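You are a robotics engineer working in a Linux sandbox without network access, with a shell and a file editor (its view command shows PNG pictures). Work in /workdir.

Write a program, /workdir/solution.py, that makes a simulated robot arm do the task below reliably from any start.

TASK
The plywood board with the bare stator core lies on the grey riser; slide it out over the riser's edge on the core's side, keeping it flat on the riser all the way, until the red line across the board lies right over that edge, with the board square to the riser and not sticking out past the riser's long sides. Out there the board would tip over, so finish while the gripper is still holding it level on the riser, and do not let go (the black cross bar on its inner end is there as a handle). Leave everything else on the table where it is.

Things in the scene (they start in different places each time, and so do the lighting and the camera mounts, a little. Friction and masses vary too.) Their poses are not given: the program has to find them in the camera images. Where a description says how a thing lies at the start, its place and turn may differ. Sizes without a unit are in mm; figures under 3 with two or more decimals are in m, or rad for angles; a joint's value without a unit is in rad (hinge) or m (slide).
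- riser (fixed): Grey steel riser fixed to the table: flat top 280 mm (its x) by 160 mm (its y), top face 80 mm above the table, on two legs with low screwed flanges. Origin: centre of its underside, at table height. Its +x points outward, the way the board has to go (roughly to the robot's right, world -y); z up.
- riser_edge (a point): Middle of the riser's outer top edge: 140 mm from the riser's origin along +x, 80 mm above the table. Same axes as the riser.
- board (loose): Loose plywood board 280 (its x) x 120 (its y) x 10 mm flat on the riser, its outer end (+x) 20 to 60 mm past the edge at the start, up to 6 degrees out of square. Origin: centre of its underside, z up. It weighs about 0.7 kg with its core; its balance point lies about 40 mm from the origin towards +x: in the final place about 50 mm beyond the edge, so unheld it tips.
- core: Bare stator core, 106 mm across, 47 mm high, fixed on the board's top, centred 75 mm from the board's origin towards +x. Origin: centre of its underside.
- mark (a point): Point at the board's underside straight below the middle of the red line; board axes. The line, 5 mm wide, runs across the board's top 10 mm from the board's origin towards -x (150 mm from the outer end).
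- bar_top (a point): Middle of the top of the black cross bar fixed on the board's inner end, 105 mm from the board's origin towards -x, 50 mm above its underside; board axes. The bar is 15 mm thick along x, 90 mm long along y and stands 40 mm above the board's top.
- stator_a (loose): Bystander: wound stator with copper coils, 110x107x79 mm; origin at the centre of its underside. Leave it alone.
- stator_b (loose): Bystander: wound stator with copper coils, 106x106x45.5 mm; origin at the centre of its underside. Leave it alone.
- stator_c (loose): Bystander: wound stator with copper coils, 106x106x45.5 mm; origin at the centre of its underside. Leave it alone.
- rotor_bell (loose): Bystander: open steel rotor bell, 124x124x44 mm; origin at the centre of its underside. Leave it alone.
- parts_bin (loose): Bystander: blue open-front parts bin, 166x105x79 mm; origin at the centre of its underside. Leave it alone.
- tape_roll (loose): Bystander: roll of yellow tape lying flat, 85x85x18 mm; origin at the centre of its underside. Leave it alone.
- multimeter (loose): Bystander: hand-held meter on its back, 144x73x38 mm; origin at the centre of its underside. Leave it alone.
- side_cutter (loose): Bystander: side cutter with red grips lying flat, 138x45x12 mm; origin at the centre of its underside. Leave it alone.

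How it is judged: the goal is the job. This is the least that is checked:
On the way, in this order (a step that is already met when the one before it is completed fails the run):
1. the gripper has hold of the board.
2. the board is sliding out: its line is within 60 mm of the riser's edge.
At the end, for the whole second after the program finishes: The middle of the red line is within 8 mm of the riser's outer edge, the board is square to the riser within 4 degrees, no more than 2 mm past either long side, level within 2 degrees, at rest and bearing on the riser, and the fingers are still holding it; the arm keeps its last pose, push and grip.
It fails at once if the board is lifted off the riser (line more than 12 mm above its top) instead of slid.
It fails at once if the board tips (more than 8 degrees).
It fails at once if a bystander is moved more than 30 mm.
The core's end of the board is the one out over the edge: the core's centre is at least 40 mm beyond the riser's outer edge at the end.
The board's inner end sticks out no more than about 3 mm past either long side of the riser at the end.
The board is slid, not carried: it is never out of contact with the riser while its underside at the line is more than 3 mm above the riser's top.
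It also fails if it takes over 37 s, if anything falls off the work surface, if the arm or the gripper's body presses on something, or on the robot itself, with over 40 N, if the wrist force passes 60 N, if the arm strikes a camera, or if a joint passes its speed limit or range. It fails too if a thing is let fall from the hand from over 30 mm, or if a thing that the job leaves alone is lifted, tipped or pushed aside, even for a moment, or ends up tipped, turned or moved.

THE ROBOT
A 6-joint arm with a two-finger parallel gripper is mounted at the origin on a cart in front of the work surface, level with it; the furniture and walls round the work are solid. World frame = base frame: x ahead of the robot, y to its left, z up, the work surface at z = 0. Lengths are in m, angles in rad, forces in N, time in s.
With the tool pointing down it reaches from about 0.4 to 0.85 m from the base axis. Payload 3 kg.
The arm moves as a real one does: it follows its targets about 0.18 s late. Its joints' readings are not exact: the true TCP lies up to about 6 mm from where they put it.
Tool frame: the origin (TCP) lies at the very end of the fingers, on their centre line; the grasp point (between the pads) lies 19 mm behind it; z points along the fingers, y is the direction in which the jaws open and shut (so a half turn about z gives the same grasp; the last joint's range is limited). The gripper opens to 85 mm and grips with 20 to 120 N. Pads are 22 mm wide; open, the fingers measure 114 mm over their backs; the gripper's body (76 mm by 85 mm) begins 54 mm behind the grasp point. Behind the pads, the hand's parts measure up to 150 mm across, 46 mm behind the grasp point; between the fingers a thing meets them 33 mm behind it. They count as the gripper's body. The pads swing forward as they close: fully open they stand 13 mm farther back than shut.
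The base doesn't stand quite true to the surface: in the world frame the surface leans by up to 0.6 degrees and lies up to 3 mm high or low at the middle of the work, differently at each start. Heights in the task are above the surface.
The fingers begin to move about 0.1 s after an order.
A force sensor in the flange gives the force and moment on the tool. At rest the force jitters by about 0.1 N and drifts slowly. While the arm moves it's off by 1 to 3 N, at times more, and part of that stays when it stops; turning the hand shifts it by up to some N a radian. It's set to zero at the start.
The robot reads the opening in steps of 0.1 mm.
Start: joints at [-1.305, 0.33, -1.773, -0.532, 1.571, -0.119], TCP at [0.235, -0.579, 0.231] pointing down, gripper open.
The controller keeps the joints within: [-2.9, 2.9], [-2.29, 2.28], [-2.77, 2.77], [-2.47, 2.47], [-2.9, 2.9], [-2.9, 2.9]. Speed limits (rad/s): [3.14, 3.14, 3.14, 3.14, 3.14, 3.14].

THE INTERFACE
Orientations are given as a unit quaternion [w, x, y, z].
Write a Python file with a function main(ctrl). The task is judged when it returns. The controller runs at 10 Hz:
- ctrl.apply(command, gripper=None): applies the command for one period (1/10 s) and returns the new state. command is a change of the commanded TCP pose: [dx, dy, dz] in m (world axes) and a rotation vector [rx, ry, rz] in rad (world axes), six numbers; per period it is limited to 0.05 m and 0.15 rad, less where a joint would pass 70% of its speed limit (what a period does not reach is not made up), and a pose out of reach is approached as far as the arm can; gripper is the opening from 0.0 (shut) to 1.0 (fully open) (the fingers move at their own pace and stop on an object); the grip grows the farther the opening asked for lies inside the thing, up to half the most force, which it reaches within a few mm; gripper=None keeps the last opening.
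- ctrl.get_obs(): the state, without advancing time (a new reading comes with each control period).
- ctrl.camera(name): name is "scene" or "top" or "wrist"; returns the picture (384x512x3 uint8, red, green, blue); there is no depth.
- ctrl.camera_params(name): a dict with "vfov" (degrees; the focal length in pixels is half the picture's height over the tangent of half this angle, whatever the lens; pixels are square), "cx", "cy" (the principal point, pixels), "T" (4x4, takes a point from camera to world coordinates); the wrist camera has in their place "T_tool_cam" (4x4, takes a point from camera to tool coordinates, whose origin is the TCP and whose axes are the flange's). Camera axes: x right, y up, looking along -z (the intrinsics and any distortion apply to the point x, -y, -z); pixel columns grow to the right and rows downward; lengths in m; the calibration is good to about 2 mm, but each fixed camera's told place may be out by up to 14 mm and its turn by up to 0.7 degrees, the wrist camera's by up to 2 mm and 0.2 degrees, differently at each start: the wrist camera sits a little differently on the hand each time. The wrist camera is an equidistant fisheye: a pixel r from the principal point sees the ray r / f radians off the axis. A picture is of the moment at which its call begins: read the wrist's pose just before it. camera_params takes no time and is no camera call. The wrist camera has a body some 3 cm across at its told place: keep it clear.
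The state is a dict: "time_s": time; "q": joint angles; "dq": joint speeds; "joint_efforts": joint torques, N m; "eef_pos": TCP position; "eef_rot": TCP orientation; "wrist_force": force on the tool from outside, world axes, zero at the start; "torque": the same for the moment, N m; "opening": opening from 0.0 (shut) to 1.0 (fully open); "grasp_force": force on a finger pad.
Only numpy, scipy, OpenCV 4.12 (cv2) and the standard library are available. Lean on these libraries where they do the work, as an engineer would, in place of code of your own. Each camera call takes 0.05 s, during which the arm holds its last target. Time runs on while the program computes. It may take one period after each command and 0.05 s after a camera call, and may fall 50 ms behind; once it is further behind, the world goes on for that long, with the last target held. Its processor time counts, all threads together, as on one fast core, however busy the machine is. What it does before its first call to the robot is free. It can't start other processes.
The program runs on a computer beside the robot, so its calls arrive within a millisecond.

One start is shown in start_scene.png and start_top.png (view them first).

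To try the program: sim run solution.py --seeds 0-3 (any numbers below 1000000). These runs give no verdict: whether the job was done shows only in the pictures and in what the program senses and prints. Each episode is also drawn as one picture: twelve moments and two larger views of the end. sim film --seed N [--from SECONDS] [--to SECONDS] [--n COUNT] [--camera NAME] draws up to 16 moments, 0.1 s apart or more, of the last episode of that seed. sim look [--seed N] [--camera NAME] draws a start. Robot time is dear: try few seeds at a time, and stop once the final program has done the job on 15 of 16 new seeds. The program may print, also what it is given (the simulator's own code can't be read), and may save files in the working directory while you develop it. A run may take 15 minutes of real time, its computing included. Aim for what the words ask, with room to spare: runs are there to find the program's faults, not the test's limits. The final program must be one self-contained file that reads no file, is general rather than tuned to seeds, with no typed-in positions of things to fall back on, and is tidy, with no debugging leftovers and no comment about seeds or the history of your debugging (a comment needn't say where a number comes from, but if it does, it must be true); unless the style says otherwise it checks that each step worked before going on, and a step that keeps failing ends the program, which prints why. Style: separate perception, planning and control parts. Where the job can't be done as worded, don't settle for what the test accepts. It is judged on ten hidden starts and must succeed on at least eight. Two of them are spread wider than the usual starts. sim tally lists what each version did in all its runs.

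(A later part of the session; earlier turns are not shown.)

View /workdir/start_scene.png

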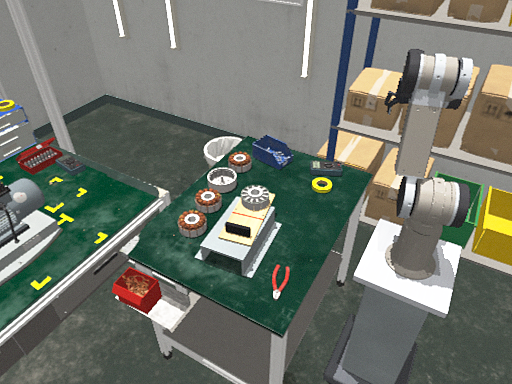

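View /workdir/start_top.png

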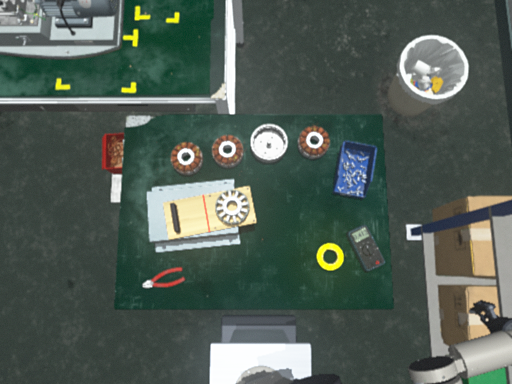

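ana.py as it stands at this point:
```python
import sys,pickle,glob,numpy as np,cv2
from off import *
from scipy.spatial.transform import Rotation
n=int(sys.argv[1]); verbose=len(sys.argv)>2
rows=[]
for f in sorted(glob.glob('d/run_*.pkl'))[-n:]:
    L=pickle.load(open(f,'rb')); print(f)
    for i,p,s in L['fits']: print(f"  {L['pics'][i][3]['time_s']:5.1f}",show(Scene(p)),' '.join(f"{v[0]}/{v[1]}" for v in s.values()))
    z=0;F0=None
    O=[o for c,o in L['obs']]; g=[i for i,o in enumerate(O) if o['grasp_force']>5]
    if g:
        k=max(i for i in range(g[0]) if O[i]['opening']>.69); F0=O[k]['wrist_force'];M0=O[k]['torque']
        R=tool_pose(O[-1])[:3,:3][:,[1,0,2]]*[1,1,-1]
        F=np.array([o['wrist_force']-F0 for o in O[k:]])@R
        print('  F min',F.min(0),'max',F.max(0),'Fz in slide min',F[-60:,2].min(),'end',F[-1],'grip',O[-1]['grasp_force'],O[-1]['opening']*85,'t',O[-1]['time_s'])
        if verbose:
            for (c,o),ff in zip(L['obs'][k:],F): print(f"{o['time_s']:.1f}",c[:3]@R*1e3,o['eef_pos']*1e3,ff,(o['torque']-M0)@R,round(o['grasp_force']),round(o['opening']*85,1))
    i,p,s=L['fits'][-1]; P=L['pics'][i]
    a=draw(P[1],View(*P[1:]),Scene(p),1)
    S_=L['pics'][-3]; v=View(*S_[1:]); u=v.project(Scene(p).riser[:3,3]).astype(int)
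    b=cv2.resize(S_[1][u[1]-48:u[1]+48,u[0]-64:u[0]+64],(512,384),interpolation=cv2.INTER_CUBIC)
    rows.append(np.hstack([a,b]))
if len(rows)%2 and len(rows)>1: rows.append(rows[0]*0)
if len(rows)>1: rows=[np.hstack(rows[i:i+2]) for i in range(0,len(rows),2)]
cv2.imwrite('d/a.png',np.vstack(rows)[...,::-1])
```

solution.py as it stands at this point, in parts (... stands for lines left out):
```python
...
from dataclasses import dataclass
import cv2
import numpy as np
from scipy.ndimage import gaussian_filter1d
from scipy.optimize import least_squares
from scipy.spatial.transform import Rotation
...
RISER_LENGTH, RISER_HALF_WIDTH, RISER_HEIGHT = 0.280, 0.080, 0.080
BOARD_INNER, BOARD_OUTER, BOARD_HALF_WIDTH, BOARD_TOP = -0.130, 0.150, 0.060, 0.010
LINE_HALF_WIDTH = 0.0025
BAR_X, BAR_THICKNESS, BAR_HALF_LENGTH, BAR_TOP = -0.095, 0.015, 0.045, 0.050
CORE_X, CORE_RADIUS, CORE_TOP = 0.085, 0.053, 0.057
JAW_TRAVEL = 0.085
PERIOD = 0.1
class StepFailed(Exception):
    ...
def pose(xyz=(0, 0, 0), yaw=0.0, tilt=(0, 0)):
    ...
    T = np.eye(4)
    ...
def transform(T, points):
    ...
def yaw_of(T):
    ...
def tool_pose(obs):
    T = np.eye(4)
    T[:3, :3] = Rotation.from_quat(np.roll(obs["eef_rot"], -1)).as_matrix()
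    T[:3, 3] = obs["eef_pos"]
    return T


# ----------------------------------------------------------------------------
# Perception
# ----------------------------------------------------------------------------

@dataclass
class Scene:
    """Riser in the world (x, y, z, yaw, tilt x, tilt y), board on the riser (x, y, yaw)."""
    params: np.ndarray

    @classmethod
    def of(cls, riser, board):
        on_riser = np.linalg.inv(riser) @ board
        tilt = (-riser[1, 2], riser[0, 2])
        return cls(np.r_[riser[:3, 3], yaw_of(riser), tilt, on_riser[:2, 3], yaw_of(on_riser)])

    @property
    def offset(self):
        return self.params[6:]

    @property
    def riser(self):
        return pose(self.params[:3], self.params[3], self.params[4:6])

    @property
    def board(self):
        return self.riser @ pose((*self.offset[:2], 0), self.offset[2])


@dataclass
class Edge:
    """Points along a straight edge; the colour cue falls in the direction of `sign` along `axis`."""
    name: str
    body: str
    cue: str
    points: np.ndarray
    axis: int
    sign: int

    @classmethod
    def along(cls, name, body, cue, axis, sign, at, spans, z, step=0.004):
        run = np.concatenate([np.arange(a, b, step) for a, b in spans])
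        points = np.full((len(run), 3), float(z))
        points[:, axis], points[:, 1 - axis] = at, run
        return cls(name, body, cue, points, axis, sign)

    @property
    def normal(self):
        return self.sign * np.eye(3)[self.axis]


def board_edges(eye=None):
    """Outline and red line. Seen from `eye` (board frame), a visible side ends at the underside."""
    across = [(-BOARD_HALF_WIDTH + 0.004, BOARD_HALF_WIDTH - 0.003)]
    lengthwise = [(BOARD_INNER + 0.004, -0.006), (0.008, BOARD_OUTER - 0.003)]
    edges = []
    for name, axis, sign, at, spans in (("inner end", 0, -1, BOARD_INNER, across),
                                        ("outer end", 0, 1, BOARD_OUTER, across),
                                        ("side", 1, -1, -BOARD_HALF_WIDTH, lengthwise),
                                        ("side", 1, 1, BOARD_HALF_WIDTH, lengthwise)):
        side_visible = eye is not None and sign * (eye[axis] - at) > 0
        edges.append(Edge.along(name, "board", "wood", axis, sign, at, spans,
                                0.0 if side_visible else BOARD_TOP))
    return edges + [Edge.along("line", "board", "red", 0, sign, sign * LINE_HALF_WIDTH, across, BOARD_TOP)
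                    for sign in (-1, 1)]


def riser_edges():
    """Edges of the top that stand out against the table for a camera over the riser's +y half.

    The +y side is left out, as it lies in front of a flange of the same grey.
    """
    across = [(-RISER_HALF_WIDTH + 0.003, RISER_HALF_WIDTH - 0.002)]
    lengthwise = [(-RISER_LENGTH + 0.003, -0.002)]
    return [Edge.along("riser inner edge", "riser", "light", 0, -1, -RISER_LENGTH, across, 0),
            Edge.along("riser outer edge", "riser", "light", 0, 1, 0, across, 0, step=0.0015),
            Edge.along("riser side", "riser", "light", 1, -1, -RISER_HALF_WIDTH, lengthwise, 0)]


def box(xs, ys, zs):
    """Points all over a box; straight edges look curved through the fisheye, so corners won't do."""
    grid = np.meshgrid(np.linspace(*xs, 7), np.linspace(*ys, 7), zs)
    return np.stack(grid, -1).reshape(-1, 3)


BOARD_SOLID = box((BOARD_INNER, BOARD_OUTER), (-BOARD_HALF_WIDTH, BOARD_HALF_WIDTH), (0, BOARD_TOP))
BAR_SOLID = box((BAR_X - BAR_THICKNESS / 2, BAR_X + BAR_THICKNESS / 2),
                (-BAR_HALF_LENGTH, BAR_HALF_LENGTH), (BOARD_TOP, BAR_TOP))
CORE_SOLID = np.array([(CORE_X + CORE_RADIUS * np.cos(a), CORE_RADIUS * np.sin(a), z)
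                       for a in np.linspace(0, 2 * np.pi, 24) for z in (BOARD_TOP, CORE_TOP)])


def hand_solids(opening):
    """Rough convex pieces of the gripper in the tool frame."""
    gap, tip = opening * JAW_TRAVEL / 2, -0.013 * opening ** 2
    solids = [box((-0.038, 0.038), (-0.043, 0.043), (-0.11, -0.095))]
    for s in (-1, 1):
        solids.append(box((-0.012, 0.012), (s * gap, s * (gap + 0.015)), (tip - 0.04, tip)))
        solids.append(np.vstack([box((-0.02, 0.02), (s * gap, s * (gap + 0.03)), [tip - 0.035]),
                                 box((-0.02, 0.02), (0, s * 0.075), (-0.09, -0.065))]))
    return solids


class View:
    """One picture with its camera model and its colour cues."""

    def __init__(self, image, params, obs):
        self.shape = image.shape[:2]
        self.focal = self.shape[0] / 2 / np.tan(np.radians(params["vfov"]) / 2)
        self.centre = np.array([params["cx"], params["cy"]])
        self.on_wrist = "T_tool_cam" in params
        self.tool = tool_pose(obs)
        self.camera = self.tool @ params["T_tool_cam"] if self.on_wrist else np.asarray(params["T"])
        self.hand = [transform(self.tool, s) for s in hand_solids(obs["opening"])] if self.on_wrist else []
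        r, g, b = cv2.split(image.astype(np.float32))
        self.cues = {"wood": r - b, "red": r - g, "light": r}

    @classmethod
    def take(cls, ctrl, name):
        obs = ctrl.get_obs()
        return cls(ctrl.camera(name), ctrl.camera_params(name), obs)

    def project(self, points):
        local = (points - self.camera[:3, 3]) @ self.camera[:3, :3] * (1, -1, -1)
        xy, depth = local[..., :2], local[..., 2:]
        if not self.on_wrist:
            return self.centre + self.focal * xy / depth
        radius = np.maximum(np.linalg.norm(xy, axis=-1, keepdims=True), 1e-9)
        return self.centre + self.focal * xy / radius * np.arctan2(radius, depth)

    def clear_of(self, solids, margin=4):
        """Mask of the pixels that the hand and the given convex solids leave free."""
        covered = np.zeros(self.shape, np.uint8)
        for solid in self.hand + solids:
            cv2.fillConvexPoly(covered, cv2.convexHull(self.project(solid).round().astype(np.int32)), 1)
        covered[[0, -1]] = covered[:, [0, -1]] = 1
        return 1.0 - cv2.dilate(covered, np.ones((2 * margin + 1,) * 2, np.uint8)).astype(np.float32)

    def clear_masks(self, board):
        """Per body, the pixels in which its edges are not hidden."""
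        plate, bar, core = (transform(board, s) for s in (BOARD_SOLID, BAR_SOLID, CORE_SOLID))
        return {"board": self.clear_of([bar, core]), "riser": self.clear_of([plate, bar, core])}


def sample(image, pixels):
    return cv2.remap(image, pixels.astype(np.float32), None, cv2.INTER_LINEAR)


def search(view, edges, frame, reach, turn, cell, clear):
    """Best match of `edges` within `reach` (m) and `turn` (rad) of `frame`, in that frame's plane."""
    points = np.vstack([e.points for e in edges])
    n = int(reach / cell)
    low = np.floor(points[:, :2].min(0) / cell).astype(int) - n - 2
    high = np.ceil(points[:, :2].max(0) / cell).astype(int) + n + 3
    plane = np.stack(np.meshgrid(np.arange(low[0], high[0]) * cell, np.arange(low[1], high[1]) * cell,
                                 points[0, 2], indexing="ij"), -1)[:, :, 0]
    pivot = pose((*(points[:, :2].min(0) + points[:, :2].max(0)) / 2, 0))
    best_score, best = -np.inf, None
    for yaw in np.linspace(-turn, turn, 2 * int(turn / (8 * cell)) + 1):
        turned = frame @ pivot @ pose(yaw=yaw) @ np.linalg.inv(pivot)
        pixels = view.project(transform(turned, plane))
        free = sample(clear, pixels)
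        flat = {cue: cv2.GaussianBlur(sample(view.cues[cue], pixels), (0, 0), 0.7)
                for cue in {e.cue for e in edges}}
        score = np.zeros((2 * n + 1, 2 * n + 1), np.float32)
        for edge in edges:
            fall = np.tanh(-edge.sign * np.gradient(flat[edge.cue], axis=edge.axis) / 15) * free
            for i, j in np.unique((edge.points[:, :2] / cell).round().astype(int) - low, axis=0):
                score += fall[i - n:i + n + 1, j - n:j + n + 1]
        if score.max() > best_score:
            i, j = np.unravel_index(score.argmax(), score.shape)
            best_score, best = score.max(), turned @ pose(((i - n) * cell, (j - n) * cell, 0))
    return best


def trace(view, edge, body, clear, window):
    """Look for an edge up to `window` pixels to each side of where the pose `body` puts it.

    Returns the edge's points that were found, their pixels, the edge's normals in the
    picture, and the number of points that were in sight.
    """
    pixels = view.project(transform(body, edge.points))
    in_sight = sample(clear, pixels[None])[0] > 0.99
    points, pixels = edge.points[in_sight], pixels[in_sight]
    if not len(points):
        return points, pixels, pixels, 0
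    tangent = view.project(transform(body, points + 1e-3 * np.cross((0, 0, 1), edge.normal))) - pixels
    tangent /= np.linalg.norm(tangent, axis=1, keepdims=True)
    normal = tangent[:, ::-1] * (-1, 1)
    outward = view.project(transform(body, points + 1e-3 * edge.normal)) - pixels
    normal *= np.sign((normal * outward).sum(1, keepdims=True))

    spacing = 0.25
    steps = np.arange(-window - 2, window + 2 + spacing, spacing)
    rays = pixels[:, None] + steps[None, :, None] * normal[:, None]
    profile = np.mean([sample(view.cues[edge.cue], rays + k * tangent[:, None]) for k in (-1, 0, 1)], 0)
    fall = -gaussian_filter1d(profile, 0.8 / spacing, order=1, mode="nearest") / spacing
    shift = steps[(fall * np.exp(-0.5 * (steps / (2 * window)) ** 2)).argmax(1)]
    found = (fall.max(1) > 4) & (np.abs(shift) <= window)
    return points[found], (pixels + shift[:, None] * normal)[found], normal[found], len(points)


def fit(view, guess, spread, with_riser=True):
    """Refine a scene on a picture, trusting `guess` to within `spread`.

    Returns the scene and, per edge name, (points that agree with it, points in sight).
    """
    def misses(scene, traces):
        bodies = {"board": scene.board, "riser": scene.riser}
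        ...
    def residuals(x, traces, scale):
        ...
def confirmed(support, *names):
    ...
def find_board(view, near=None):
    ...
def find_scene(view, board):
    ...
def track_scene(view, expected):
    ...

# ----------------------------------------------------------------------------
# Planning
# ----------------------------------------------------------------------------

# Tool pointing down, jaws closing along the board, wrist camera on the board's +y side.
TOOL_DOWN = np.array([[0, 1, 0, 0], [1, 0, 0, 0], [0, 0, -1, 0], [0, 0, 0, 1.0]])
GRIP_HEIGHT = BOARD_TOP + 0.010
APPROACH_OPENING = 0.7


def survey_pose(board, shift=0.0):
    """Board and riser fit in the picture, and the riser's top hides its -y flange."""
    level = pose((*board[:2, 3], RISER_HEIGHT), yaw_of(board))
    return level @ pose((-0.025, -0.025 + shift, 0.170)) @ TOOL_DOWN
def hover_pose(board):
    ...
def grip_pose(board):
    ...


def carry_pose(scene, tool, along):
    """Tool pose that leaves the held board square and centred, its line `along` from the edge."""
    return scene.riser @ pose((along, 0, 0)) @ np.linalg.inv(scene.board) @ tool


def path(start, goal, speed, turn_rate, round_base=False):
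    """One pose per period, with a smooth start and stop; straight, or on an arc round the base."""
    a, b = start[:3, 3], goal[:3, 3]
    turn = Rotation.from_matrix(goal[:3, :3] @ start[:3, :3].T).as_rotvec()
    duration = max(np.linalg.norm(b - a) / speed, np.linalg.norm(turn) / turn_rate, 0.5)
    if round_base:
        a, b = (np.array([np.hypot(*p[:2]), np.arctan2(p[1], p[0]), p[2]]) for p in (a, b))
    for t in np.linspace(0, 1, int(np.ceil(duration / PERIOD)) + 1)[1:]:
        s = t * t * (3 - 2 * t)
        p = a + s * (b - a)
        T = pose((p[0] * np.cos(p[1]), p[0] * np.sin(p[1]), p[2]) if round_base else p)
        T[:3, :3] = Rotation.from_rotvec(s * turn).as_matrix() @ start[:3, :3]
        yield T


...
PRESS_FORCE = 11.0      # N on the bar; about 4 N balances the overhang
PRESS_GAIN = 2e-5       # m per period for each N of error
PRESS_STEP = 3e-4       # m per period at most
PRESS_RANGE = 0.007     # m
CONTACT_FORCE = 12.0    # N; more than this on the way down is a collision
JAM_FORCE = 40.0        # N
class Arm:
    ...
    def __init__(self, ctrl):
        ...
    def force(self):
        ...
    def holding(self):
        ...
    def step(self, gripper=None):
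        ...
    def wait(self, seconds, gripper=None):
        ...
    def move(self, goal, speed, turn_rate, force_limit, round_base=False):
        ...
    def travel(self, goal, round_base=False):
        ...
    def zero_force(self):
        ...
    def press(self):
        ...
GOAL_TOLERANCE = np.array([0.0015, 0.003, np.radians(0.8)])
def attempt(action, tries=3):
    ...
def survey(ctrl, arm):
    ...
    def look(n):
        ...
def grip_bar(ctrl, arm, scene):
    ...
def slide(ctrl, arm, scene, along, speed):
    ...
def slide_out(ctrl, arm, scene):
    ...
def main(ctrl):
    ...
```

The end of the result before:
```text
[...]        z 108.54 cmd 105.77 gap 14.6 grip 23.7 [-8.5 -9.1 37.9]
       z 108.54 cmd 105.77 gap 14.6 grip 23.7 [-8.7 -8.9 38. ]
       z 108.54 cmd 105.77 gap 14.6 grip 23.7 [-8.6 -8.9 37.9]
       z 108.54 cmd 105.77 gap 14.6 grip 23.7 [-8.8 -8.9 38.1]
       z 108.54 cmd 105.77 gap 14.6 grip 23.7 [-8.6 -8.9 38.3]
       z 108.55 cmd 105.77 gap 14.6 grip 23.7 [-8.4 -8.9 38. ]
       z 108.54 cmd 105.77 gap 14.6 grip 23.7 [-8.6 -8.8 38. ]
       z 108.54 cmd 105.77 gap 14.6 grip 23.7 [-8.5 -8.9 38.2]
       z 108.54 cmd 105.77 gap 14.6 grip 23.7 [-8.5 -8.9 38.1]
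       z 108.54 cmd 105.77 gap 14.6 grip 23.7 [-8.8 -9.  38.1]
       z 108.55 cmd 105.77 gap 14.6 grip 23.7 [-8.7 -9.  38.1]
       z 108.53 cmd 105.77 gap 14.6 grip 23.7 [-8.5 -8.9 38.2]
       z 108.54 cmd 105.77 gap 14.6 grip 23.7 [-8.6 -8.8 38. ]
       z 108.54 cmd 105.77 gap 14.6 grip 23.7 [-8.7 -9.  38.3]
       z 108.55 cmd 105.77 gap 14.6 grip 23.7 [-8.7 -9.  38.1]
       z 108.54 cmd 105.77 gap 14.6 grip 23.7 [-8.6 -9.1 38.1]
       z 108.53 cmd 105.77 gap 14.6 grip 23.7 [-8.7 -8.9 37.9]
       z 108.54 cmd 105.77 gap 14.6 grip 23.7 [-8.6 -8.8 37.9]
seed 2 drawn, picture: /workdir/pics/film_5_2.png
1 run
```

```bash
cd /workdir; python3 - <<'E'
s=open('solution.py').read()
i=s.index("# ----------------------------------------------------------------------------\n# Control")
s=s[:i].replace("GRIP_HEIGHT = BOARD_TOP + 0.010","GRIP_HEIGHT = BOARD_TOP + 0.016")
s=s.replace('''def path(start''','''def carried(scene, tool_before, tool_after):
    """The scene expected after the tool has moved with the board in its fingers."""
    return Scene.of(scene.riser, tool_after @ np.linalg.inv(tool_before) @ scene.board)


def path(start''')
s+='''# ----------------------------------------------------------------------------
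# Control
# ----------------------------------------------------------------------------

# Arm and riser are too stiff, and the joints too sticky, for a force loop at this rate.
# So the board is slid in a light grip while the hand only ever sinks: the pads creep
# down the bar, and their friction both holds the board flat and caps the push.
SLIDING_GRIP = 7.0      # N per pad
HOLDING_GRIP = 25.0     # N per pad
GRIP_GAIN = 1.2e-5      # m of opening for each N of error
LEAST_PRESS = 10.0      # N; about 4 N balances the overhang
SINK_SLOPE = 0.03       # m of sinking for each m of sliding
SINK_STEP = 2e-4        # m more per period while the push is too light
SINK_RANGE = 0.012      # m; keeps the fingertips off the board
CONTACT_FORCE = 12.0    # N; more than this on the way down is a collision
JAM_FORCE = 48.0        # N


class Arm:
    """Follows tool poses and, while `pressing`, sinks to keep the board down on the riser."""

    def __init__(self, ctrl):
        self.ctrl = ctrl
        self.obs = ctrl.get_obs()
        self.target = self.sent = self.tool
        self.force_zero = np.zeros(3)
        self.pressing = False
        self.sink = 0.0
        self.jaws = JAW_TRAVEL

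    @property
    def tool(self):
        return tool_pose(self.obs)

    @property
    def force(self):
        return self.obs["wrist_force"] - self.force_zero

    @property
    def gap(self):
        return self.obs["opening"] * JAW_TRAVEL

    def holds_bar(self, least_grip):
        return abs(self.gap - BAR_THICKNESS) < 0.003 and self.obs["grasp_force"] > least_grip

    def zero_force(self):
        self.force_zero = np.array(self.obs["wrist_force"])

    def step(self):
        if self.pressing:
            advance = np.linalg.norm((self.target - self.sent)[:2, 3])
            too_light = self.force[2] < LEAST_PRESS
            self.sink = min(self.sink + SINK_SLOPE * advance + SINK_STEP * too_light, SINK_RANGE)
        wanted = pose((0, 0, -self.sink)) @ self.target
        turn = Rotation.from_matrix(wanted[:3, :3] @ self.sent[:3, :3].T).as_rotvec()
        self.obs = self.ctrl.apply(np.r_[wanted[:3, 3] - self.sent[:3, 3], turn], self.jaws / JAW_TRAVEL)
        self.sent = wanted

    def wait(self, seconds):
        for _ in range(round(seconds / PERIOD)):
            self.step()

    def move(self, goal, speed, turn_rate, force_limit, round_base=False):
        """Go to `goal` and come to rest there."""
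        for target in list(path(self.target, goal, speed, turn_rate, round_base)) + [goal] * 5:
            self.target = target
            self.step()
            if np.linalg.norm(self.force) > force_limit:
                self.target = pose((0, 0, self.sink)) @ self.tool
                self.step()
                raise StepFailed(f"the hand met a force of {self.force.round(1)} N")
            if self.pressing and not self.holds_bar(1.0):
                raise StepFailed("the fingers lost the bar")
        miss = np.linalg.norm(self.tool[:3, 3] - self.sent[:3, 3])
        if miss > 0.012:
            raise StepFailed(f"the arm stopped {miss * 1000:.0f} mm from its target")

    def travel(self, goal, round_base=False):
        self.move(goal, 0.25 if round_base else 0.12, 0.7, 30.0, round_base)

    def set_grip(self, wanted):
        """Trim the opening until the pads press on the bar with `wanted` N."""
        self.jaws = max(self.jaws, self.gap - 0.0005)
        for _ in range(12):
            self.wait(0.2)
            excess = self.obs["grasp_force"] - wanted
            if abs(excess) < 0.2 * wanted:
                return
            self.jaws += 2 * GRIP_GAIN * excess
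        raise StepFailed(f"the grip stays at {self.obs['grasp_force']:.0f} N instead of {wanted:.0f} N")

    def press(self):
        """Push down until the riser is felt to push back."""
        self.pressing = True
        for _ in range(25):
            if self.force[2] >= LEAST_PRESS:
                return
            self.step()
        raise StepFailed(f"the board does not bear on the riser: force {self.force.round(1)} N")


# ----------------------------------------------------------------------------
# The job
# ----------------------------------------------------------------------------

GOAL_TOLERANCE = np.array([0.0015, 0.005, np.radians(1.2)])     # along, across, yaw


def attempt(action, tries=3):
    """Call action(n) for n = 0, 1, ... until it works; pass on the last failure."""
    for n in range(tries):
        try:
            return action(n)
        except StepFailed as failure:
            if n == tries - 1:
                raise
            print(f"Trying again: {failure}")


def survey(ctrl, arm):
    """Find the board from above the table, then board and riser with the wrist camera."""
    rough = attempt(lambda n: find_board(View.take(ctrl, "top")))
    rough = pose((*rough[:2, 3], RISER_HEIGHT), yaw_of(rough))
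    arm.travel(survey_pose(rough), round_base=True)
    board = attempt(lambda n: find_board(View.take(ctrl, "wrist"), rough))

    def look(n):
        arm.travel(survey_pose(board, shift=(0, 0.025, -0.02)[n]))
        return find_scene(View.take(ctrl, "wrist"), board)
    return attempt(look)


def look_closely(ctrl, expected):
    return attempt(lambda n: track_scene(View.take(ctrl, "wrist"), expected))


def grip_bar(ctrl, arm, scene):
    arm.jaws = APPROACH_GAP
    arm.travel(hover_pose(scene.board))
    scene, _ = look_closely(ctrl, scene)
    arm.zero_force()
    arm.move(grip_pose(scene.board), 0.05, 0.3, CONTACT_FORCE)
    arm.zero_force()
    arm.jaws = 0.0
    arm.wait(1.0)
    if not arm.holds_bar(HOLDING_GRIP):
        gap, arm.jaws = arm.gap, APPROACH_GAP
        arm.wait(0.8)
        raise StepFailed(f"the fingers closed to {gap * 1000:.1f} mm without holding the bar")
    return scene


def slide(ctrl, arm, scene, along, speed):
    """Slide the held board square and centred to `along`, and look where it got to."""
    before = arm.tool
    arm.move(carry_pose(scene, arm.target, along), speed, 0.1, JAM_FORCE)
    return look_closely(ctrl, carried(scene, before, arm.tool))


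def slide_out(ctrl, arm, scene):
    arm.set_grip(SLIDING_GRIP)
    arm.press()
    scene, _ = look_closely(ctrl, scene)
    # Square up on the first stretch, while the board's balance point is still over the riser.
    scene, _ = slide(ctrl, arm, scene, min(scene.offset[0] + 0.04, -0.05), 0.025)
    scene, _ = slide(ctrl, arm, scene, -0.012, 0.03)
    for _ in range(4):
        scene, _ = slide(ctrl, arm, scene, 0.0, 0.012)
        if (np.abs(scene.offset) < GOAL_TOLERANCE).all():
            break
    return scene


def hold(ctrl, arm, scene):
    """Leave the board pressed on the riser in a firm grip, and check the result."""
    arm.press()
    arm.pressing = False
    arm.set_grip(HOLDING_GRIP)
    arm.wait(0.4)
    scene, edge_seen = look_closely(ctrl, scene)
    if not arm.holds_bar(HOLDING_GRIP / 2):
        raise StepFailed("the fingers lost the bar")
    along, across, yaw = scene.offset
    state = (f"line {along * 1000:+.1f} mm from the edge ({'seen' if edge_seen else 'as surveyed'}), "
             f"{across * 1000:+.1f} mm off centre, {np.degrees(yaw):+.1f} deg out of square, "
             f"pressed down with {arm.force[2]:.0f} N")
    if (np.abs(scene.offset) > 2 * GOAL_TOLERANCE).any():
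        raise StepFailed(f"the board is held but not in its place: {state}")
    return state


def main(ctrl):
    arm = Arm(ctrl)
    try:
        found = survey(ctrl, arm)
        scene = attempt(lambda n: grip_bar(ctrl, arm, found), tries=2)
        scene = slide_out(ctrl, arm, scene)
        print(f"Done: {hold(ctrl, arm, scene)}")
    except StepFailed as failure:
        print(f"Stopped: {failure}")
'''
s=s.replace("APPROACH_OPENING = 0.7","APPROACH_GAP = 0.06")
open('solution.py','w').write(s)
E
cat solution.py harness.txt > dev.py; sim run dev.py --seeds 2; python3 ana.py 1 v
```

View /workdir/d/a.png

```text
seed 2: ran (20.32 s, 0.62 s of it while the program computed)
  peaks (forces smoothed over 0.04 s; joint_speed as a share of its limit): {'wrist_N': 29.07, 'joint_speed': 0.22}
  printed:
    Done: line +0.2 mm from the edge (seen), +0.1 mm off centre, +0.0 deg out of square, pressed down with 27 N
seed 2 drawn, picture: /workdir/pics/film_6_2.png
1 run
d/run_1799213682_49.328.pkl
    0.0 [ 475.75  135.92   97.38 -111.93   -0.01   -0.02    0.     -0.      0.  ] 6/6 15/15 67/67 58/58
    4.1 [ 467.57  136.2    83.16 -110.86    0.27   -0.22   -0.      0.     -0.  ] 29/29 4/4 100/100 58/58
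    5.2 [ 467.65  136.18   83.22 -110.86    0.35   -0.34    0.     -0.     -0.  ] 29/29 4/4 100/100 58/58
    5.2 [ 433.46   35.86   82.3  -105.82    0.38   -0.43 -105.84    5.53   -5.05] 29/29 4/4 100/100 58/58 38/39 11/11 62/62
    7.0 [ 433.25   35.77   82.74 -105.82    0.37   -0.46 -106.11    4.93   -5.06] 27/27 0/0 58/58 49/49 21/22 0/0 0/0
   10.4 [ 433.14   35.7    82.75 -105.81    0.37   -0.47 -105.53    4.76   -5.13] 16/16 0/0 42/42 39/39 19/19 0/0 0/0
   12.7 [ 433.17   35.57   82.78 -105.8     0.37   -0.48  -69.95   -1.91    0.1 ] 16/16 0/0 41/41 38/38 26/28 0/0 0/0
   15.2 [ 433.57   35.94   82.74 -105.75    0.29   -0.48  -11.47    0.3     0.04] 16/16 0/0 39/40 38/38 9/9 10/10 0/0
   16.8 [ 433.6    35.95   82.79 -105.72    0.25   -0.49    0.22    0.09    0.05] 15/15 0/0 39/40 38/38 5/5 10/10 0/0
   17.8 [ 433.61   35.95   82.82 -105.71    0.22   -0.49    0.21    0.12    0.03] 15/15 0/0 39/40 38/38 5/5 10/10 0/0
  F min [-11.03  -4.67  -3.56] max [ 2.17  4.64 27.91] Fz in slide min 20.251489133796976 end [-8.92 -2.32 27.55] grip 21.732834577560425 14.680913348946133 t 18.8667
8.6 [0. 0. 0.] [500.58 224.87 111.13] [0. 0. 0.] [0. 0. 0.] 0 60.0
8.7 [0. 0. 0.] [500.58 224.88 111.12] [-0.18  0.16 -0.01] [0. 0. 0.] 0 46.9
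8.8 [0. 0. 0.] [500.57 224.87 111.1 ] [-0.17  0.32 -0.03] [ 0.  0. -0.] 0 31.9
8.9 [0. 0. 0.] [500.59 224.87 111.12] [0.08 0.07 0.01] [-0.    0.    0.01] 0 16.9
9.0 [0. 0. 0.] [500.79 225.07 111.38] [-0.05 -0.21  1.62] [-0.07  0.05  0.01] 60 13.7
9.1 [0. 0. 0.] [500.78 225.08 111.37] [-0.19 -0.14  1.76] [-0.05  0.04  0.01] 60 13.7
9.2 [0. 0. 0.] [500.79 225.07 111.37] [-0.19 -0.16  1.33] [-0.04  0.05  0.  ] 60 13.7
9.3 [0. 0. 0.] [500.79 225.08 111.37] [ 0.   -0.3   1.37] [-0.04  0.04  0.01] 60 13.7
9.4 [0. 0. 0.] [500.77 225.07 111.37] [ 0.12 -0.31  1.3 ] [-0.05  0.04  0.01] 60 13.7
9.5 [0. 0. 0.] [500.79 225.07 111.37] [-0.14 -0.28  1.69] [-0.05  0.04  0.01] 60 13.7
9.6 [0. 0. 0.] [500.78 225.07 111.37] [-0.12 -0.13  1.31] [-0.05  0.04  0.01] 60 13.7
9.7 [0. 0. 0.] [500.78 225.07 111.37] [-0.16  0.06  1.71] [-0.05  0.04  0.  ] 60 13.7
9.8 [0. 0. 0.] [500.78 225.07 111.36] [-0.22 -0.32  1.08] [-0.05  0.04  0.01] 60 13.7
9.9 [0. 0. 0.] [500.75 225.06 111.33] [ 0.16  0.14 -3.23] [-0.    0.07  0.01] 17 14.6
10.0 [0. 0. 0.] [500.75 225.06 111.33] [-0.    0.15 -3.51] [0.01 0.07 0.01] 17 14.6
10.1 [0. 0. 0.] [500.75 225.06 111.33] [ 0.3   0.19 -3.4 ] [ 0.   -0.01  0.01] 7 14.8
10.2 [ 0.  -0.  -0.2] [500.75 225.06 111.32] [ 0.2  -0.01 -3.23] [ 0.   -0.02  0.02] 7 14.8
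10.3 [ 0.  -0.  -0.2] [500.75 225.06 111.32] [ 0.14  0.07 -3.56] [ 0.   -0.02  0.01] 7 14.8
10.4 [ 0.  -0.  -0.2] [500.75 225.08 111.16] [ 0.88 -3.18 10.87] [-0.56 -0.14  0.01] 9 14.8
10.6 [ 0.39 -0.13 -0.01] [500.75 225.08 111.14] [ 2.17 -4.65 15.66] [-0.89 -0.38  0.02] 9 14.8
10.7 [ 1.12 -0.38 -0.04] [500.75 225.08 111.14] [ 2.12 -4.67 15.58] [-0.89 -0.38  0.01] 9 14.8
10.8 [ 1.75 -0.59 -0.06] [500.36 225.04 110.86] [-5.77  4.64 16.53] [0.75 1.13 0.08] 9 14.8
10.9 [ 2.28 -0.77 -0.08] [499.12 224.74 109.99] [-6.53  4.03 18.19] [0.69 1.31 0.11] 10 14.8
11.0 [ 2.72 -0.92 -0.1 ] [497.13 224.16 108.51] [-7.53  3.91 18.96] [0.67 1.39 0.1 ] 11 14.8
11.1 [ 3.05 -1.03 -0.11] [494.91 223.5  107.36] [-6.94  4.29 20.84] [0.78 1.45 0.07] 11 14.8
11.2 [ 3.3  -1.12 -0.12] [493.03 221.94 107.28] [-9.49  1.7  22.37] [0.33 1.77 0.01] 11 14.8
11.3 [ 3.44 -1.17 -0.12] [491.18 219.49 107.22] [-10.02   1.67  23.19] [ 0.23  1.88 -0.02] 11 14.8
11.4 [ 3.49 -1.18 -0.12] [489.3  216.71 107.18] [-9.02  1.26 23.54] [ 0.17  1.86 -0.08] 11 14.8
11.5 [ 3.44 -1.17 -0.12] [487.3  213.74 107.05] [-9.77  1.43 23.67] [ 0.17  1.87 -0.06] 12 14.8
11.6 [ 3.3  -1.12 -0.12] [485.38 210.78 107.02] [-9.8   1.14 24.19] [ 0.14  1.89 -0.08] 12 14.8
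11.7 [ 3.05 -1.03 -0.11] [483.35 207.81 106.82] [-9.56  1.38 22.52] [ 0.19  1.81 -0.05] 11 14.8
11.8 [ 2.72 -0.92 -0.1 ] [481.46 205.   106.65] [-10.29   1.08  24.39] [ 0.15  1.86 -0.05] 12 14.8
11.9 [ 2.28 -0.77 -0.08] [479.82 202.48 106.62] [-9.79  1.59 24.54] [ 0.13  1.87 -0.06] 12 14.8
12.0 [ 1.75 -0.59 -0.06] [478.37 200.24 106.58] [-10.24   1.18  23.97] [ 0.16  1.83 -0.05] 11 14.8
12.1 [ 1.12 -0.38 -0.04] [477.04 198.36 106.37] [-9.83  1.41 23.51] [ 0.14  1.86 -0.03] 12 14.8
12.2 [ 0.39 -0.13 -0.01] [476.16 197.03 106.35] [-10.58   1.07  23.29] [ 0.14  1.87 -0.04] 12 14.8
12.3 [0. 0. 0.] [475.64 196.23 106.34] [-9.69  1.52 24.36] [ 0.13  1.87 -0.04] 12 14.8
12.4 [0. 0. 0.] [475.39 195.84 106.33] [-10.04   0.98  24.11] [ 0.14  1.88 -0.04] 12 14.8
12.5 [0. 0. 0.] [475.29 195.68 106.33] [-9.66  1.27 24.21] [ 0.14  1.88 -0.04] 12 14.8
12.6 [0. 0. 0.] [475.25 195.63 106.33] [-9.91  1.51 24.01] [ 0.14  1.88 -0.03] 12 14.8
12.7 [0. 0. 0.] [475.24 195.61 106.34] [-9.72  1.06 24.06] [ 0.16  1.88 -0.05] 12 14.8
12.8 [ 0.42  0.01 -0.01] [475.21 195.57 106.32] [-10.08   0.9   24.63] [ 0.11  1.91 -0.04] 12 14.8
12.9 [ 1.2   0.04 -0.04] [475.13 195.33 106.32] [-10.31  -0.08  24.98] [-0.04  1.95 -0.03] 12 14.8
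13.0 [ 1.9   0.06 -0.06] [474.95 194.61 106.32] [-10.38  -0.09  25.4 ] [-0.08  1.97 -0.03] 12 14.8
13.1 [ 2.51  0.08 -0.08] [474.59 193.22 106.23] [-10.19   0.44  23.16] [ 0.02  1.86 -0.02] 11 14.8
13.2 [ 3.03  0.1  -0.1 ] [474.03 191.22 106.03] [-9.95 -0.27 23.96] [-0.06  1.92 -0.02] 12 14.8
13.3 [ 3.46  0.12 -0.11] [473.5  188.72 106.  ] [-11.03  -0.12  24.92] [-0.09  1.94 -0.03] 12 14.8
13.4 [ 3.81  0.13 -0.12] [472.87 185.73 105.97] [-10.19  -0.63  25.66] [-0.1   1.98 -0.03] 12 14.8
13.5 [ 4.07  0.14 -0.13] [471.92 182.25 105.65] [-10.05   0.08  23.21] [ 0.01  1.9  -0.01] 12 14.8
13.6 [ 4.25  0.14 -0.14] [471.14 178.55 105.61] [-9.91  0.12 25.67] [-0.08  1.96 -0.02] 12 14.8
13.7 [ 4.33  0.14 -0.14] [470.31 174.6  105.56] [-9.9   0.17 23.62] [-0.04  1.93 -0.03] 12 14.8
13.8 [ 4.33  0.14 -0.14] [469.22 170.43 105.24] [-9.94 -0.05 24.48] [-0.07  1.95 -0.02] 12 14.8
13.9 [ 4.25  0.14 -0.14] [468.34 166.28 105.2 ] [-10.93  -0.02  25.94] [-0.09  1.98 -0.02] 12 14.8
14.0 [ 4.07  0.14 -0.13] [467.33 162.11 105.  ] [-9.2  -0.18 23.73] [-0.    1.89 -0.  ] 12 14.8
14.1 [ 3.81  0.13 -0.12] [466.37 158.04 104.82] [-10.76   0.2   25.15] [-0.07  1.96 -0.02] 12 14.8
14.2 [ 3.46  0.12 -0.11] [465.52 154.37 104.78] [-10.34  -0.54  25.7 ] [-0.04  1.93 -0.  ] 12 14.8
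14.3 [ 3.03  0.1  -0.1 ] [464.51 150.78 104.45] [-10.79   0.44  23.6 ] [0.01 1.85 0.  ] 12 14.8
14.4 [ 2.51  0.08 -0.08] [463.83 147.58 104.41] [-10.46   0.15  25.13] [-0.09  1.91 -0.01] 12 14.8
14.5 [ 1.9   0.06 -0.06] [463.24 144.82 104.38] [-10.38  -0.39  25.35] [-0.09  1.93 -0.02] 12 14.8
14.6 [ 1.2   0.04 -0.04] [462.59 142.51 104.16] [-10.37  -0.5   25.36] [-0.03  1.85  0.  ] 12 14.8
14.7 [ 0.42  0.01 -0.01] [462.26 140.89 104.15] [-10.49   0.16  24.88] [-0.07  1.9  -0.01] 12 14.8
14.8 [0. 0. 0.] [462.03 139.93 104.14] [-10.2   -0.53  24.98] [-0.07  1.91 -0.02] 12 14.8
14.9 [0. 0. 0.] [461.94 139.47 104.13] [-10.26  -0.56  25.11] [-0.07  1.92 -0.02] 12 14.8
15.0 [0. 0. 0.] [461.89 139.28 104.13] [-10.4   -0.52  25.16] [-0.08  1.92 -0.02] 12 14.8
15.1 [0. 0. 0.] [461.88 139.22 104.13] [-10.55  -0.65  25.39] [-0.08  1.92 -0.02] 12 14.8
15.2 [0. 0. 0.] [461.87 139.19 104.12] [-10.49  -0.26  25.24] [-0.06  1.94 -0.02] 12 14.8
15.4 [ 0.32 -0.01 -0.01] [461.87 139.17 104.13] [-10.81  -0.64  25.83] [-0.1   1.95 -0.02] 12 14.8
15.5 [ 0.87 -0.02 -0.03] [461.8  138.96 104.06] [-10.92  -0.2   26.53] [-0.01  1.98 -0.01] 12 14.8
15.6 [ 1.28 -0.03 -0.04] [461.44 138.32 103.68] [-10.53   0.6   24.83] [0.16 1.88 0.02] 12 14.8
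15.7 [ 1.56 -0.03 -0.05] [460.98 137.33 103.54] [-9.48  0.75 20.25] [0.08 1.66 0.03] 12 14.8
15.8 [ 1.7  -0.04 -0.05] [460.61 136.07 103.53] [-9.98  0.02 21.84] [0.02 1.73 0.01] 12 14.8
15.9 [ 1.7  -0.04 -0.05] [460.21 134.63 103.52] [-9.92 -0.33 22.06] [-0.01  1.75  0.02] 12 14.8
16.0 [ 1.56 -0.03 -0.05] [459.8 133.1 103.5] [-9.27  0.54 22.22] [-0.02  1.76  0.  ] 12 14.8
16.1 [ 1.28 -0.03 -0.04] [459.39 131.58 103.49] [-9.88  0.   22.72] [-0.03  1.77 -0.  ] 12 14.8
16.2 [ 0.87 -0.02 -0.03] [459.03 130.25 103.47] [-9.56 -0.13 22.67] [-0.03  1.78  0.  ] 12 14.8
16.3 [ 0.32 -0.01 -0.01] [458.74 129.2  103.46] [-9.59  0.44 22.84] [-0.04  1.79  0.01] 12 14.8
16.4 [0. 0. 0.] [458.56 128.54 103.45] [-9.6   0.28 23.3 ] [-0.04  1.8   0.01] 12 14.8
16.5 [0. 0. 0.] [458.48 128.22 103.45] [-9.51  0.27 22.94] [-0.03  1.79  0.  ] 12 14.8
16.6 [0. 0. 0.] [458.44 128.1  103.44] [-9.73  0.51 23.12] [-0.03  1.8   0.  ] 12 14.8
16.7 [0. 0. 0.] [458.43 128.05 103.45] [-9.83  0.39 22.7 ] [-0.02  1.78  0.  ] 12 14.8
16.8 [0. 0. 0.] [458.43 128.03 103.45] [-10.14   0.62  22.84] [-0.    1.81  0.01] 12 14.8
16.9 [0. 0. 0.] [458.42 128.02 103.45] [-10.03   0.71  22.67] [ 0.01  1.84 -0.  ] 12 14.8
17.0 [0. 0. 0.] [458.43 128.03 103.45] [-10.07   0.67  22.84] [0.01 1.84 0.  ] 12 14.8
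17.1 [0. 0. 0.] [458.42 128.03 103.44] [-10.22   0.63  22.74] [ 0.01  1.83 -0.  ] 12 14.8
17.2 [0. 0. 0.] [458.42 128.03 103.45] [-9.63 -0.37 24.37] [-0.15  1.76  0.01] 15 14.8
17.3 [0. 0. 0.] [458.43 128.03 103.46] [-9.57 -0.47 24.16] [-0.15  1.76  0.01] 15 14.8
17.4 [0. 0. 0.] [458.44 128.03 103.46] [-8.89 -2.34 27.48] [-0.5   1.62  0.  ] 22 14.7
17.5 [0. 0. 0.] [458.44 128.03 103.46] [-8.7  -2.29 27.72] [-0.5   1.61  0.01] 22 14.7
17.6 [0. 0. 0.] [458.43 128.03 103.46] [-8.72 -2.47 27.46] [-0.5   1.61  0.01] 22 14.7
17.7 [0. 0. 0.] [458.43 128.03 103.47] [-8.74 -2.29 27.42] [-0.5   1.61  0.01] 22 14.7
17.8 [0. 0. 0.] [458.44 128.02 103.46] [-8.64 -1.99 27.22] [-0.49  1.61  0.01] 22 14.7
18.0 [0. 0. 0.] [458.43 128.03 103.46] [-8.72 -2.05 27.21] [-0.5   1.61  0.  ] 22 14.7
18.1 [0. 0. 0.] [458.42 128.04 103.46] [-8.65 -2.33 27.39] [-0.5   1.61  0.  ] 22 14.7
18.2 [0. 0. 0.] [458.43 128.03 103.46] [-8.75 -2.31 27.4 ] [-0.5   1.61  0.01] 22 14.7
18.3 [0. 0. 0.] [458.43 128.03 103.46] [-8.75 -2.68 27.42] [-0.5   1.61  0.01] 22 14.7
18.4 [0. 0. 0.] [458.43 128.04 103.47] [-8.77 -2.21 27.63] [-0.5   1.6   0.01] 22 14.7
18.5 [0. 0. 0.] [458.43 128.03 103.46] [-8.78 -2.46 27.91] [-0.51  1.6   0.01] 22 14.7
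18.6 [0. 0. 0.] [458.44 128.03 103.47] [-8.87 -2.3  27.38] [-0.5   1.61  0.01] 22 14.7
18.7 [0. 0. 0.] [458.44 128.03 103.47] [-9.08 -2.36 27.46] [-0.51  1.61  0.01] 22 14.7
18.8 [0. 0. 0.] [458.44 128.03 103.46] [-8.72 -2.07 27.49] [-0.5  1.6  0. ] 22 14.7
18.9 [0. 0. 0.] [458.44 128.03 103.46] [-8.92 -2.32 27.55] [-0.5   1.6   0.01] 22 14.7
```

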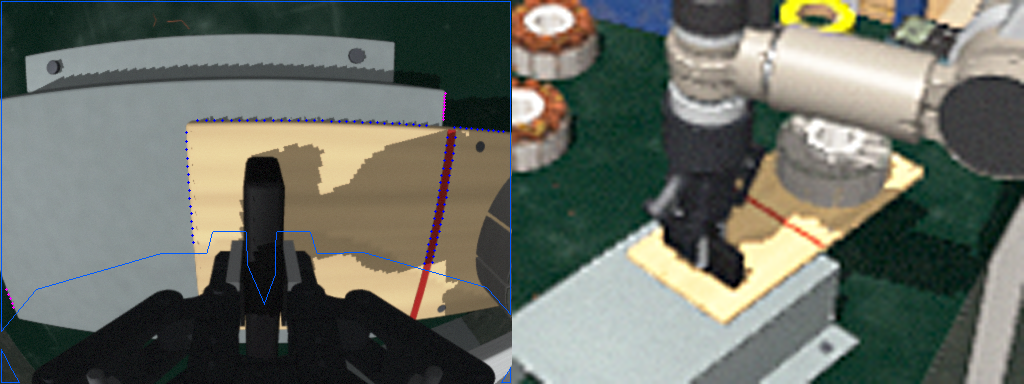

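```bash
cd /workdir; python3 - <<'E'
s=open('solution.py').read()
s=s.replace('''        if self.pressing:
            advance = np.linalg.norm((self.target - self.sent)[:2, 3])
            too_light = self.force[2] < LEAST_PRESS
            self.sink = min(self.sink + SINK_SLOPE * advance + SINK_STEP * too_light, SINK_RANGE)
''','''        if self.pressing and self.target[2, 3] - self.tool[2, 3] < SINK_RANGE:
            advance = np.linalg.norm((self.target - self.sent)[:2, 3])
            self.sink += SINK_SLOPE * advance + (SINK_STEP if self.force[2] < LEAST_PRESS else 0)
''').replace("SINK_RANGE = 0.012 ","SINK_RANGE = 0.010 ")
open('solution.py','w').write(s)
s=open('ana.py').read()
s=s.replace("        if verbose:","""        k2=k+next((i for i in range(len(F)) if F[i,2]>10),0); zs=[(np.linalg.inv(Scene(L['fits'][-1][1]).riser)@tool_pose(o))[2,3]*1e3-10 for o in O[k:]]
        print('  tip above board',round(zs[0],1),round(min(zs),1),'grip min',round(min(o['grasp_force'] for o in O[k2:]),1),'Fz',' '.join(f'{x:.0f}' for x in F[8:-12,2]))
        if verbose:""")
s=s.replace("for i,p,s in L['fits']:","for i,p,s in L['fits'][3:]:")
open('ana.py','w').write(s)
E
cat solution.py harness.txt > dev.py; for s in 5 9 6 11; do sim run dev.py --seeds $s; done; python3 ana.py 4
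```

View /workdir/d/a.png

```text
seed 5: ran (21.12 s, 0.62 s of it while the program computed)
  peaks (forces smoothed over 0.04 s; joint_speed as a share of its limit): {'wrist_N': 26.2, 'joint_speed': 0.21}
  printed:
    Done: line +0.2 mm from the edge (seen), +0.0 mm off centre, +0.1 deg out of square, pressed down with 23 N
seed 5 drawn, picture: /workdir/pics/film_7_5.png
1 run
seed 9: ran (19.52 s, 0.62 s of it while the program computed)
  peaks (forces smoothed over 0.04 s; joint_speed as a share of its limit): {'wrist_N': 26.22, 'joint_speed': 0.21}
  printed:
    Done: line +0.1 mm from the edge (seen), +0.1 mm off centre, -0.1 deg out of square, pressed down with 22 N
seed 9 drawn, picture: /workdir/pics/film_8_9.png
1 run
seed 6: ran (19.06 s, 0.66 s of it while the program computed)
  peaks (forces smoothed over 0.04 s; joint_speed as a share of its limit): {'wrist_N': 43.78, 'joint_speed': 0.21}
  printed:
    Done: line -1.2 mm from the edge (seen), -1.0 mm off centre, -0.0 deg out of square, pressed down with 40 N
seed 6 drawn, picture: /workdir/pics/film_9_6.png
1 run
seed 11: ran (21.07 s, 0.67 s of it while the program computed)
  peaks (forces smoothed over 0.04 s; joint_speed as a share of its limit): {'wrist_N': 28.35, 'joint_speed': 0.21}
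  printed:
    Done: line +0.3 mm from the edge (seen), -0.3 mm off centre, -0.0 deg out of square, pressed down with 25 N
seed 11 drawn, picture: /workdir/pics/film_10_11.png
1 run
d/run_1799213728_49.328.pkl
    5.1 [ 592.23  -39.64   81.66  -98.02    0.33   -0.44 -127.62   -1.28   -5.24] 29/29 4/4 100/100 58/58 39/39 17/17 54/54
    6.9 [ 592.09  -39.59   82.    -98.01    0.33   -0.46 -127.71   -2.27   -5.27] 27/27 0/0 58/58 48/48 22/22 0/0 0/0
   10.4 [ 591.96  -39.7    82.22  -98.02    0.33   -0.45 -126.97   -2.69   -5.4 ] 16/16 0/0 42/42 38/38 19/19 0/0 0/0
   12.7 [592.12 -39.61  82.15 -98.01   0.33  -0.45 -93.16  -2.27  -0.07] 16/16 0/0 40/40 38/38 25/25 0/0 0/0
   16.0 [592.25 -39.35  81.97 -97.97   0.26  -0.43 -11.6    0.87   0.08] 15/15 0/0 40/40 37/37 7/8 10/10 0/0
   17.6 [592.27 -39.36  81.99 -97.96   0.24  -0.43   0.1    0.04   0.12] 15/15 0/0 40/40 37/37 2/4 10/10 0/0
   18.6 [592.3  -39.31  82.02 -97.95   0.23  -0.42   0.16   0.04   0.13] 15/15 0/0 40/40 37/37 2/4 11/11 0/0
  F min [-8.76 -4.25 -3.07] max [ 1.46  5.21 25.35] Fz in slide min 18.83841931484096 end [-7.06 -2.   23.17] grip 22.121384739875793 14.680913348946133 t 19.6667
  tip above board 17.0 7.9 grip min 8.4 Fz 3 3 3 3 3 -3 -3 -3 -3 -3 6 11 15 14 15 15 18 19 19 20 21 22 22 23 23 24 25 24 21 21 21 21 21 21 20 20 21 21 21 21 22 21 20 20 20 21 21 21 21 21 21 21 21 21 21 21 22 21 21 21 21 21 21 22 22 22 22 21 21 25 22 19 19 20 20 20 20 20 20 20 20 19 19 20 20 21 21 23 23 24
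d/run_1799213758_49.328.pkl
    4.8 [ 585.91 -119.25   84.44  -78.23   -0.34   -0.25 -101.23    7.49    4.82] 29/29 4/4 100/100 58/58 39/39 7/7 69/69
    6.5 [ 585.61 -118.99   84.99  -78.23   -0.33   -0.27 -101.23    7.08    4.79] 27/27 0/0 58/58 48/48 33/33 0/0 0/0
    9.9 [ 585.59 -118.97   85.07  -78.24   -0.32   -0.26  -99.62    7.05    4.71] 16/16 0/0 41/42 39/39 27/27 0/0 0/0
   12.1 [ 585.9  -119.12   85.    -78.24   -0.33   -0.25  -65.09   -0.01    1.02] 16/16 0/0 40/41 38/38 28/28 0/0 0/0
   14.4 [ 585.46 -118.7    84.79  -78.19   -0.42   -0.28  -11.28   -0.18   -0.88] 16/16 0/0 40/41 38/38 11/11 11/11 0/0
   16.0 [ 585.38 -118.61   84.84  -78.17   -0.45   -0.29    0.06    0.06   -0.08] 16/16 0/0 40/41 38/38 6/6 10/10 0/0
   17.0 [ 585.37 -118.59   84.87  -78.16   -0.47   -0.29    0.11    0.08   -0.08] 16/16 0/0 40/41 38/38 6/6 10/10 0/0
  F min [-16.23  -4.13  -3.67] max [ 0.78  2.75 25.99] Fz in slide min 13.147941605625626 end [-6.61 -1.05 21.96] grip 21.453116834163666 14.563466042154564 t 18.0667
  tip above board 17.2 12.7 grip min 8.7 Fz 2 2 2 2 2 -4 -3 -3 -3 -3 10 16 18 20 17 15 17 19 23 25 26 22 23 23 23 22 21 18 21 21 21 21 20 21 20 18 18 16 15 15 13 16 16 18 17 19 18 19 19 19 20 19 19 19 19 19 19 19 19 19 18 19 18 17 18 18 18 18 18 18 18 18 18 21 21 22 22 22
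d/run_1799213788_49.328.pkl
    4.3 [ 480.97 -179.42   87.56  -94.39   -0.03   -0.21  -90.2     3.48   -1.89] 29/29 4/4 100/100 58/58 39/39 9/9 69/69
    6.1 [ 480.92 -179.36   87.97  -94.39   -0.01   -0.18  -90.31    3.13   -1.92] 27/27 0/0 58/58 48/48 28/28 9/9 0/0
    9.6 [ 480.85 -179.56   88.23  -94.4    -0.     -0.17  -89.24    3.08   -2.01] 16/16 0/0 42/42 39/39 23/23 0/0 0/0
   11.7 [ 480.84 -179.73   88.27  -94.4    -0.01   -0.15  -56.47    0.82    0.33] 16/16 0/0 40/41 38/38 28/28 0/0 0/0
   13.8 [ 481.   -179.26   88.18  -94.35   -0.09   -0.15  -11.19   -0.85    0.08] 16/16 0/0 40/41 38/38 11/11 11/11 0/0
   15.3 [ 480.99 -179.2    88.29  -94.33   -0.13   -0.14   -1.25   -0.98   -0.02] 16/16 0/0 39/40 38/38 7/7 11/11 0/0
   16.6 [ 481.   -179.17   88.29  -94.32   -0.15   -0.14   -1.24   -0.99   -0.02] 16/16 0/0 39/40 38/38 7/7 11/11 0/0
  F min [-16.61  -7.06  -1.87] max [ 1.08  5.18 40.68] Fz in slide min 15.37019058321454 end [-16.22  -4.17  40.39] grip 22.866302132606506 14.680913348946133 t 17.6083
  tip above board 16.7 12.2 grip min 9.3 Fz 1 1 1 1 1 -1 -2 -2 -2 -2 13 21 21 21 15 23 26 24 25 27 27 27 29 30 28 29 29 29 29 29 29 29 30 29 30 29 29 28 26 24 22 21 18 17 16 16 15 16 15 16 16 15 16 16 16 16 16 27 32 37 40 35 35 35 35 35 35 35 35 35 35 35 38 38 40 40 40
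d/run_1799213823_49.328.pkl
    5.2 [ 546.67  -44.7    80.28 -108.33   -0.26   -0.53 -123.91    9.38   -4.17] 29/29 4/4 100/100 58/58 39/39 8/8 61/61
    7.0 [ 546.68  -44.57   81.01 -108.31   -0.25   -0.56 -124.09    8.68   -4.24] 27/27 0/0 54/58 48/48 20/20 0/0 0/0
   10.6 [ 546.57  -44.65   80.96 -108.31   -0.26   -0.56 -123.54    8.58   -4.28] 16/16 0/0 41/42 39/39 17/17 0/0 0/0
   12.9 [ 546.58  -44.81   80.93 -108.31   -0.26   -0.56  -85.59   -0.2    -0.07] 16/16 0/0 40/41 38/38 25/25 0/0 0/0
   16.0 [ 546.94  -44.52   80.81 -108.23   -0.39   -0.55  -11.58    0.1    -0.03] 15/15 0/0 39/40 38/38 9/9 10/10 0/0
   17.5 [ 547.02  -44.46   80.91 -108.2    -0.46   -0.55    0.33   -0.25   -0.01] 15/15 0/0 39/40 38/38 5/5 11/11 0/0
   18.6 [ 547.04  -44.44   80.94 -108.18   -0.51   -0.56    0.34   -0.28   -0.04] 15/15 0/0 39/40 38/38 4/4 11/11 0/0
  F min [-11.47  -5.25  -3.35] max [ 2.31  5.62 26.61] Fz in slide min 20.510820962203976 end [-8.26 -2.2  25.44] grip 21.851969361305237 14.680913348946133 t 19.6167
  tip above board 17.6 9.1 grip min 8.7 Fz 3 3 3 3 3 -3 -3 -3 -3 -3 9 12 16 16 18 17 19 22 22 22 23 24 23 24 24 25 24 22 22 23 23 23 22 23 22 23 23 24 24 24 25 23 24 25 25 25 25 25 23 25 26 25 25 26 27 24 25 26 26 23 25 25 25 25 25 24 25 23 21 21 21 22 21 22 22 22 22 22 22 22 22 22 22 23 23 26 25 25
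```

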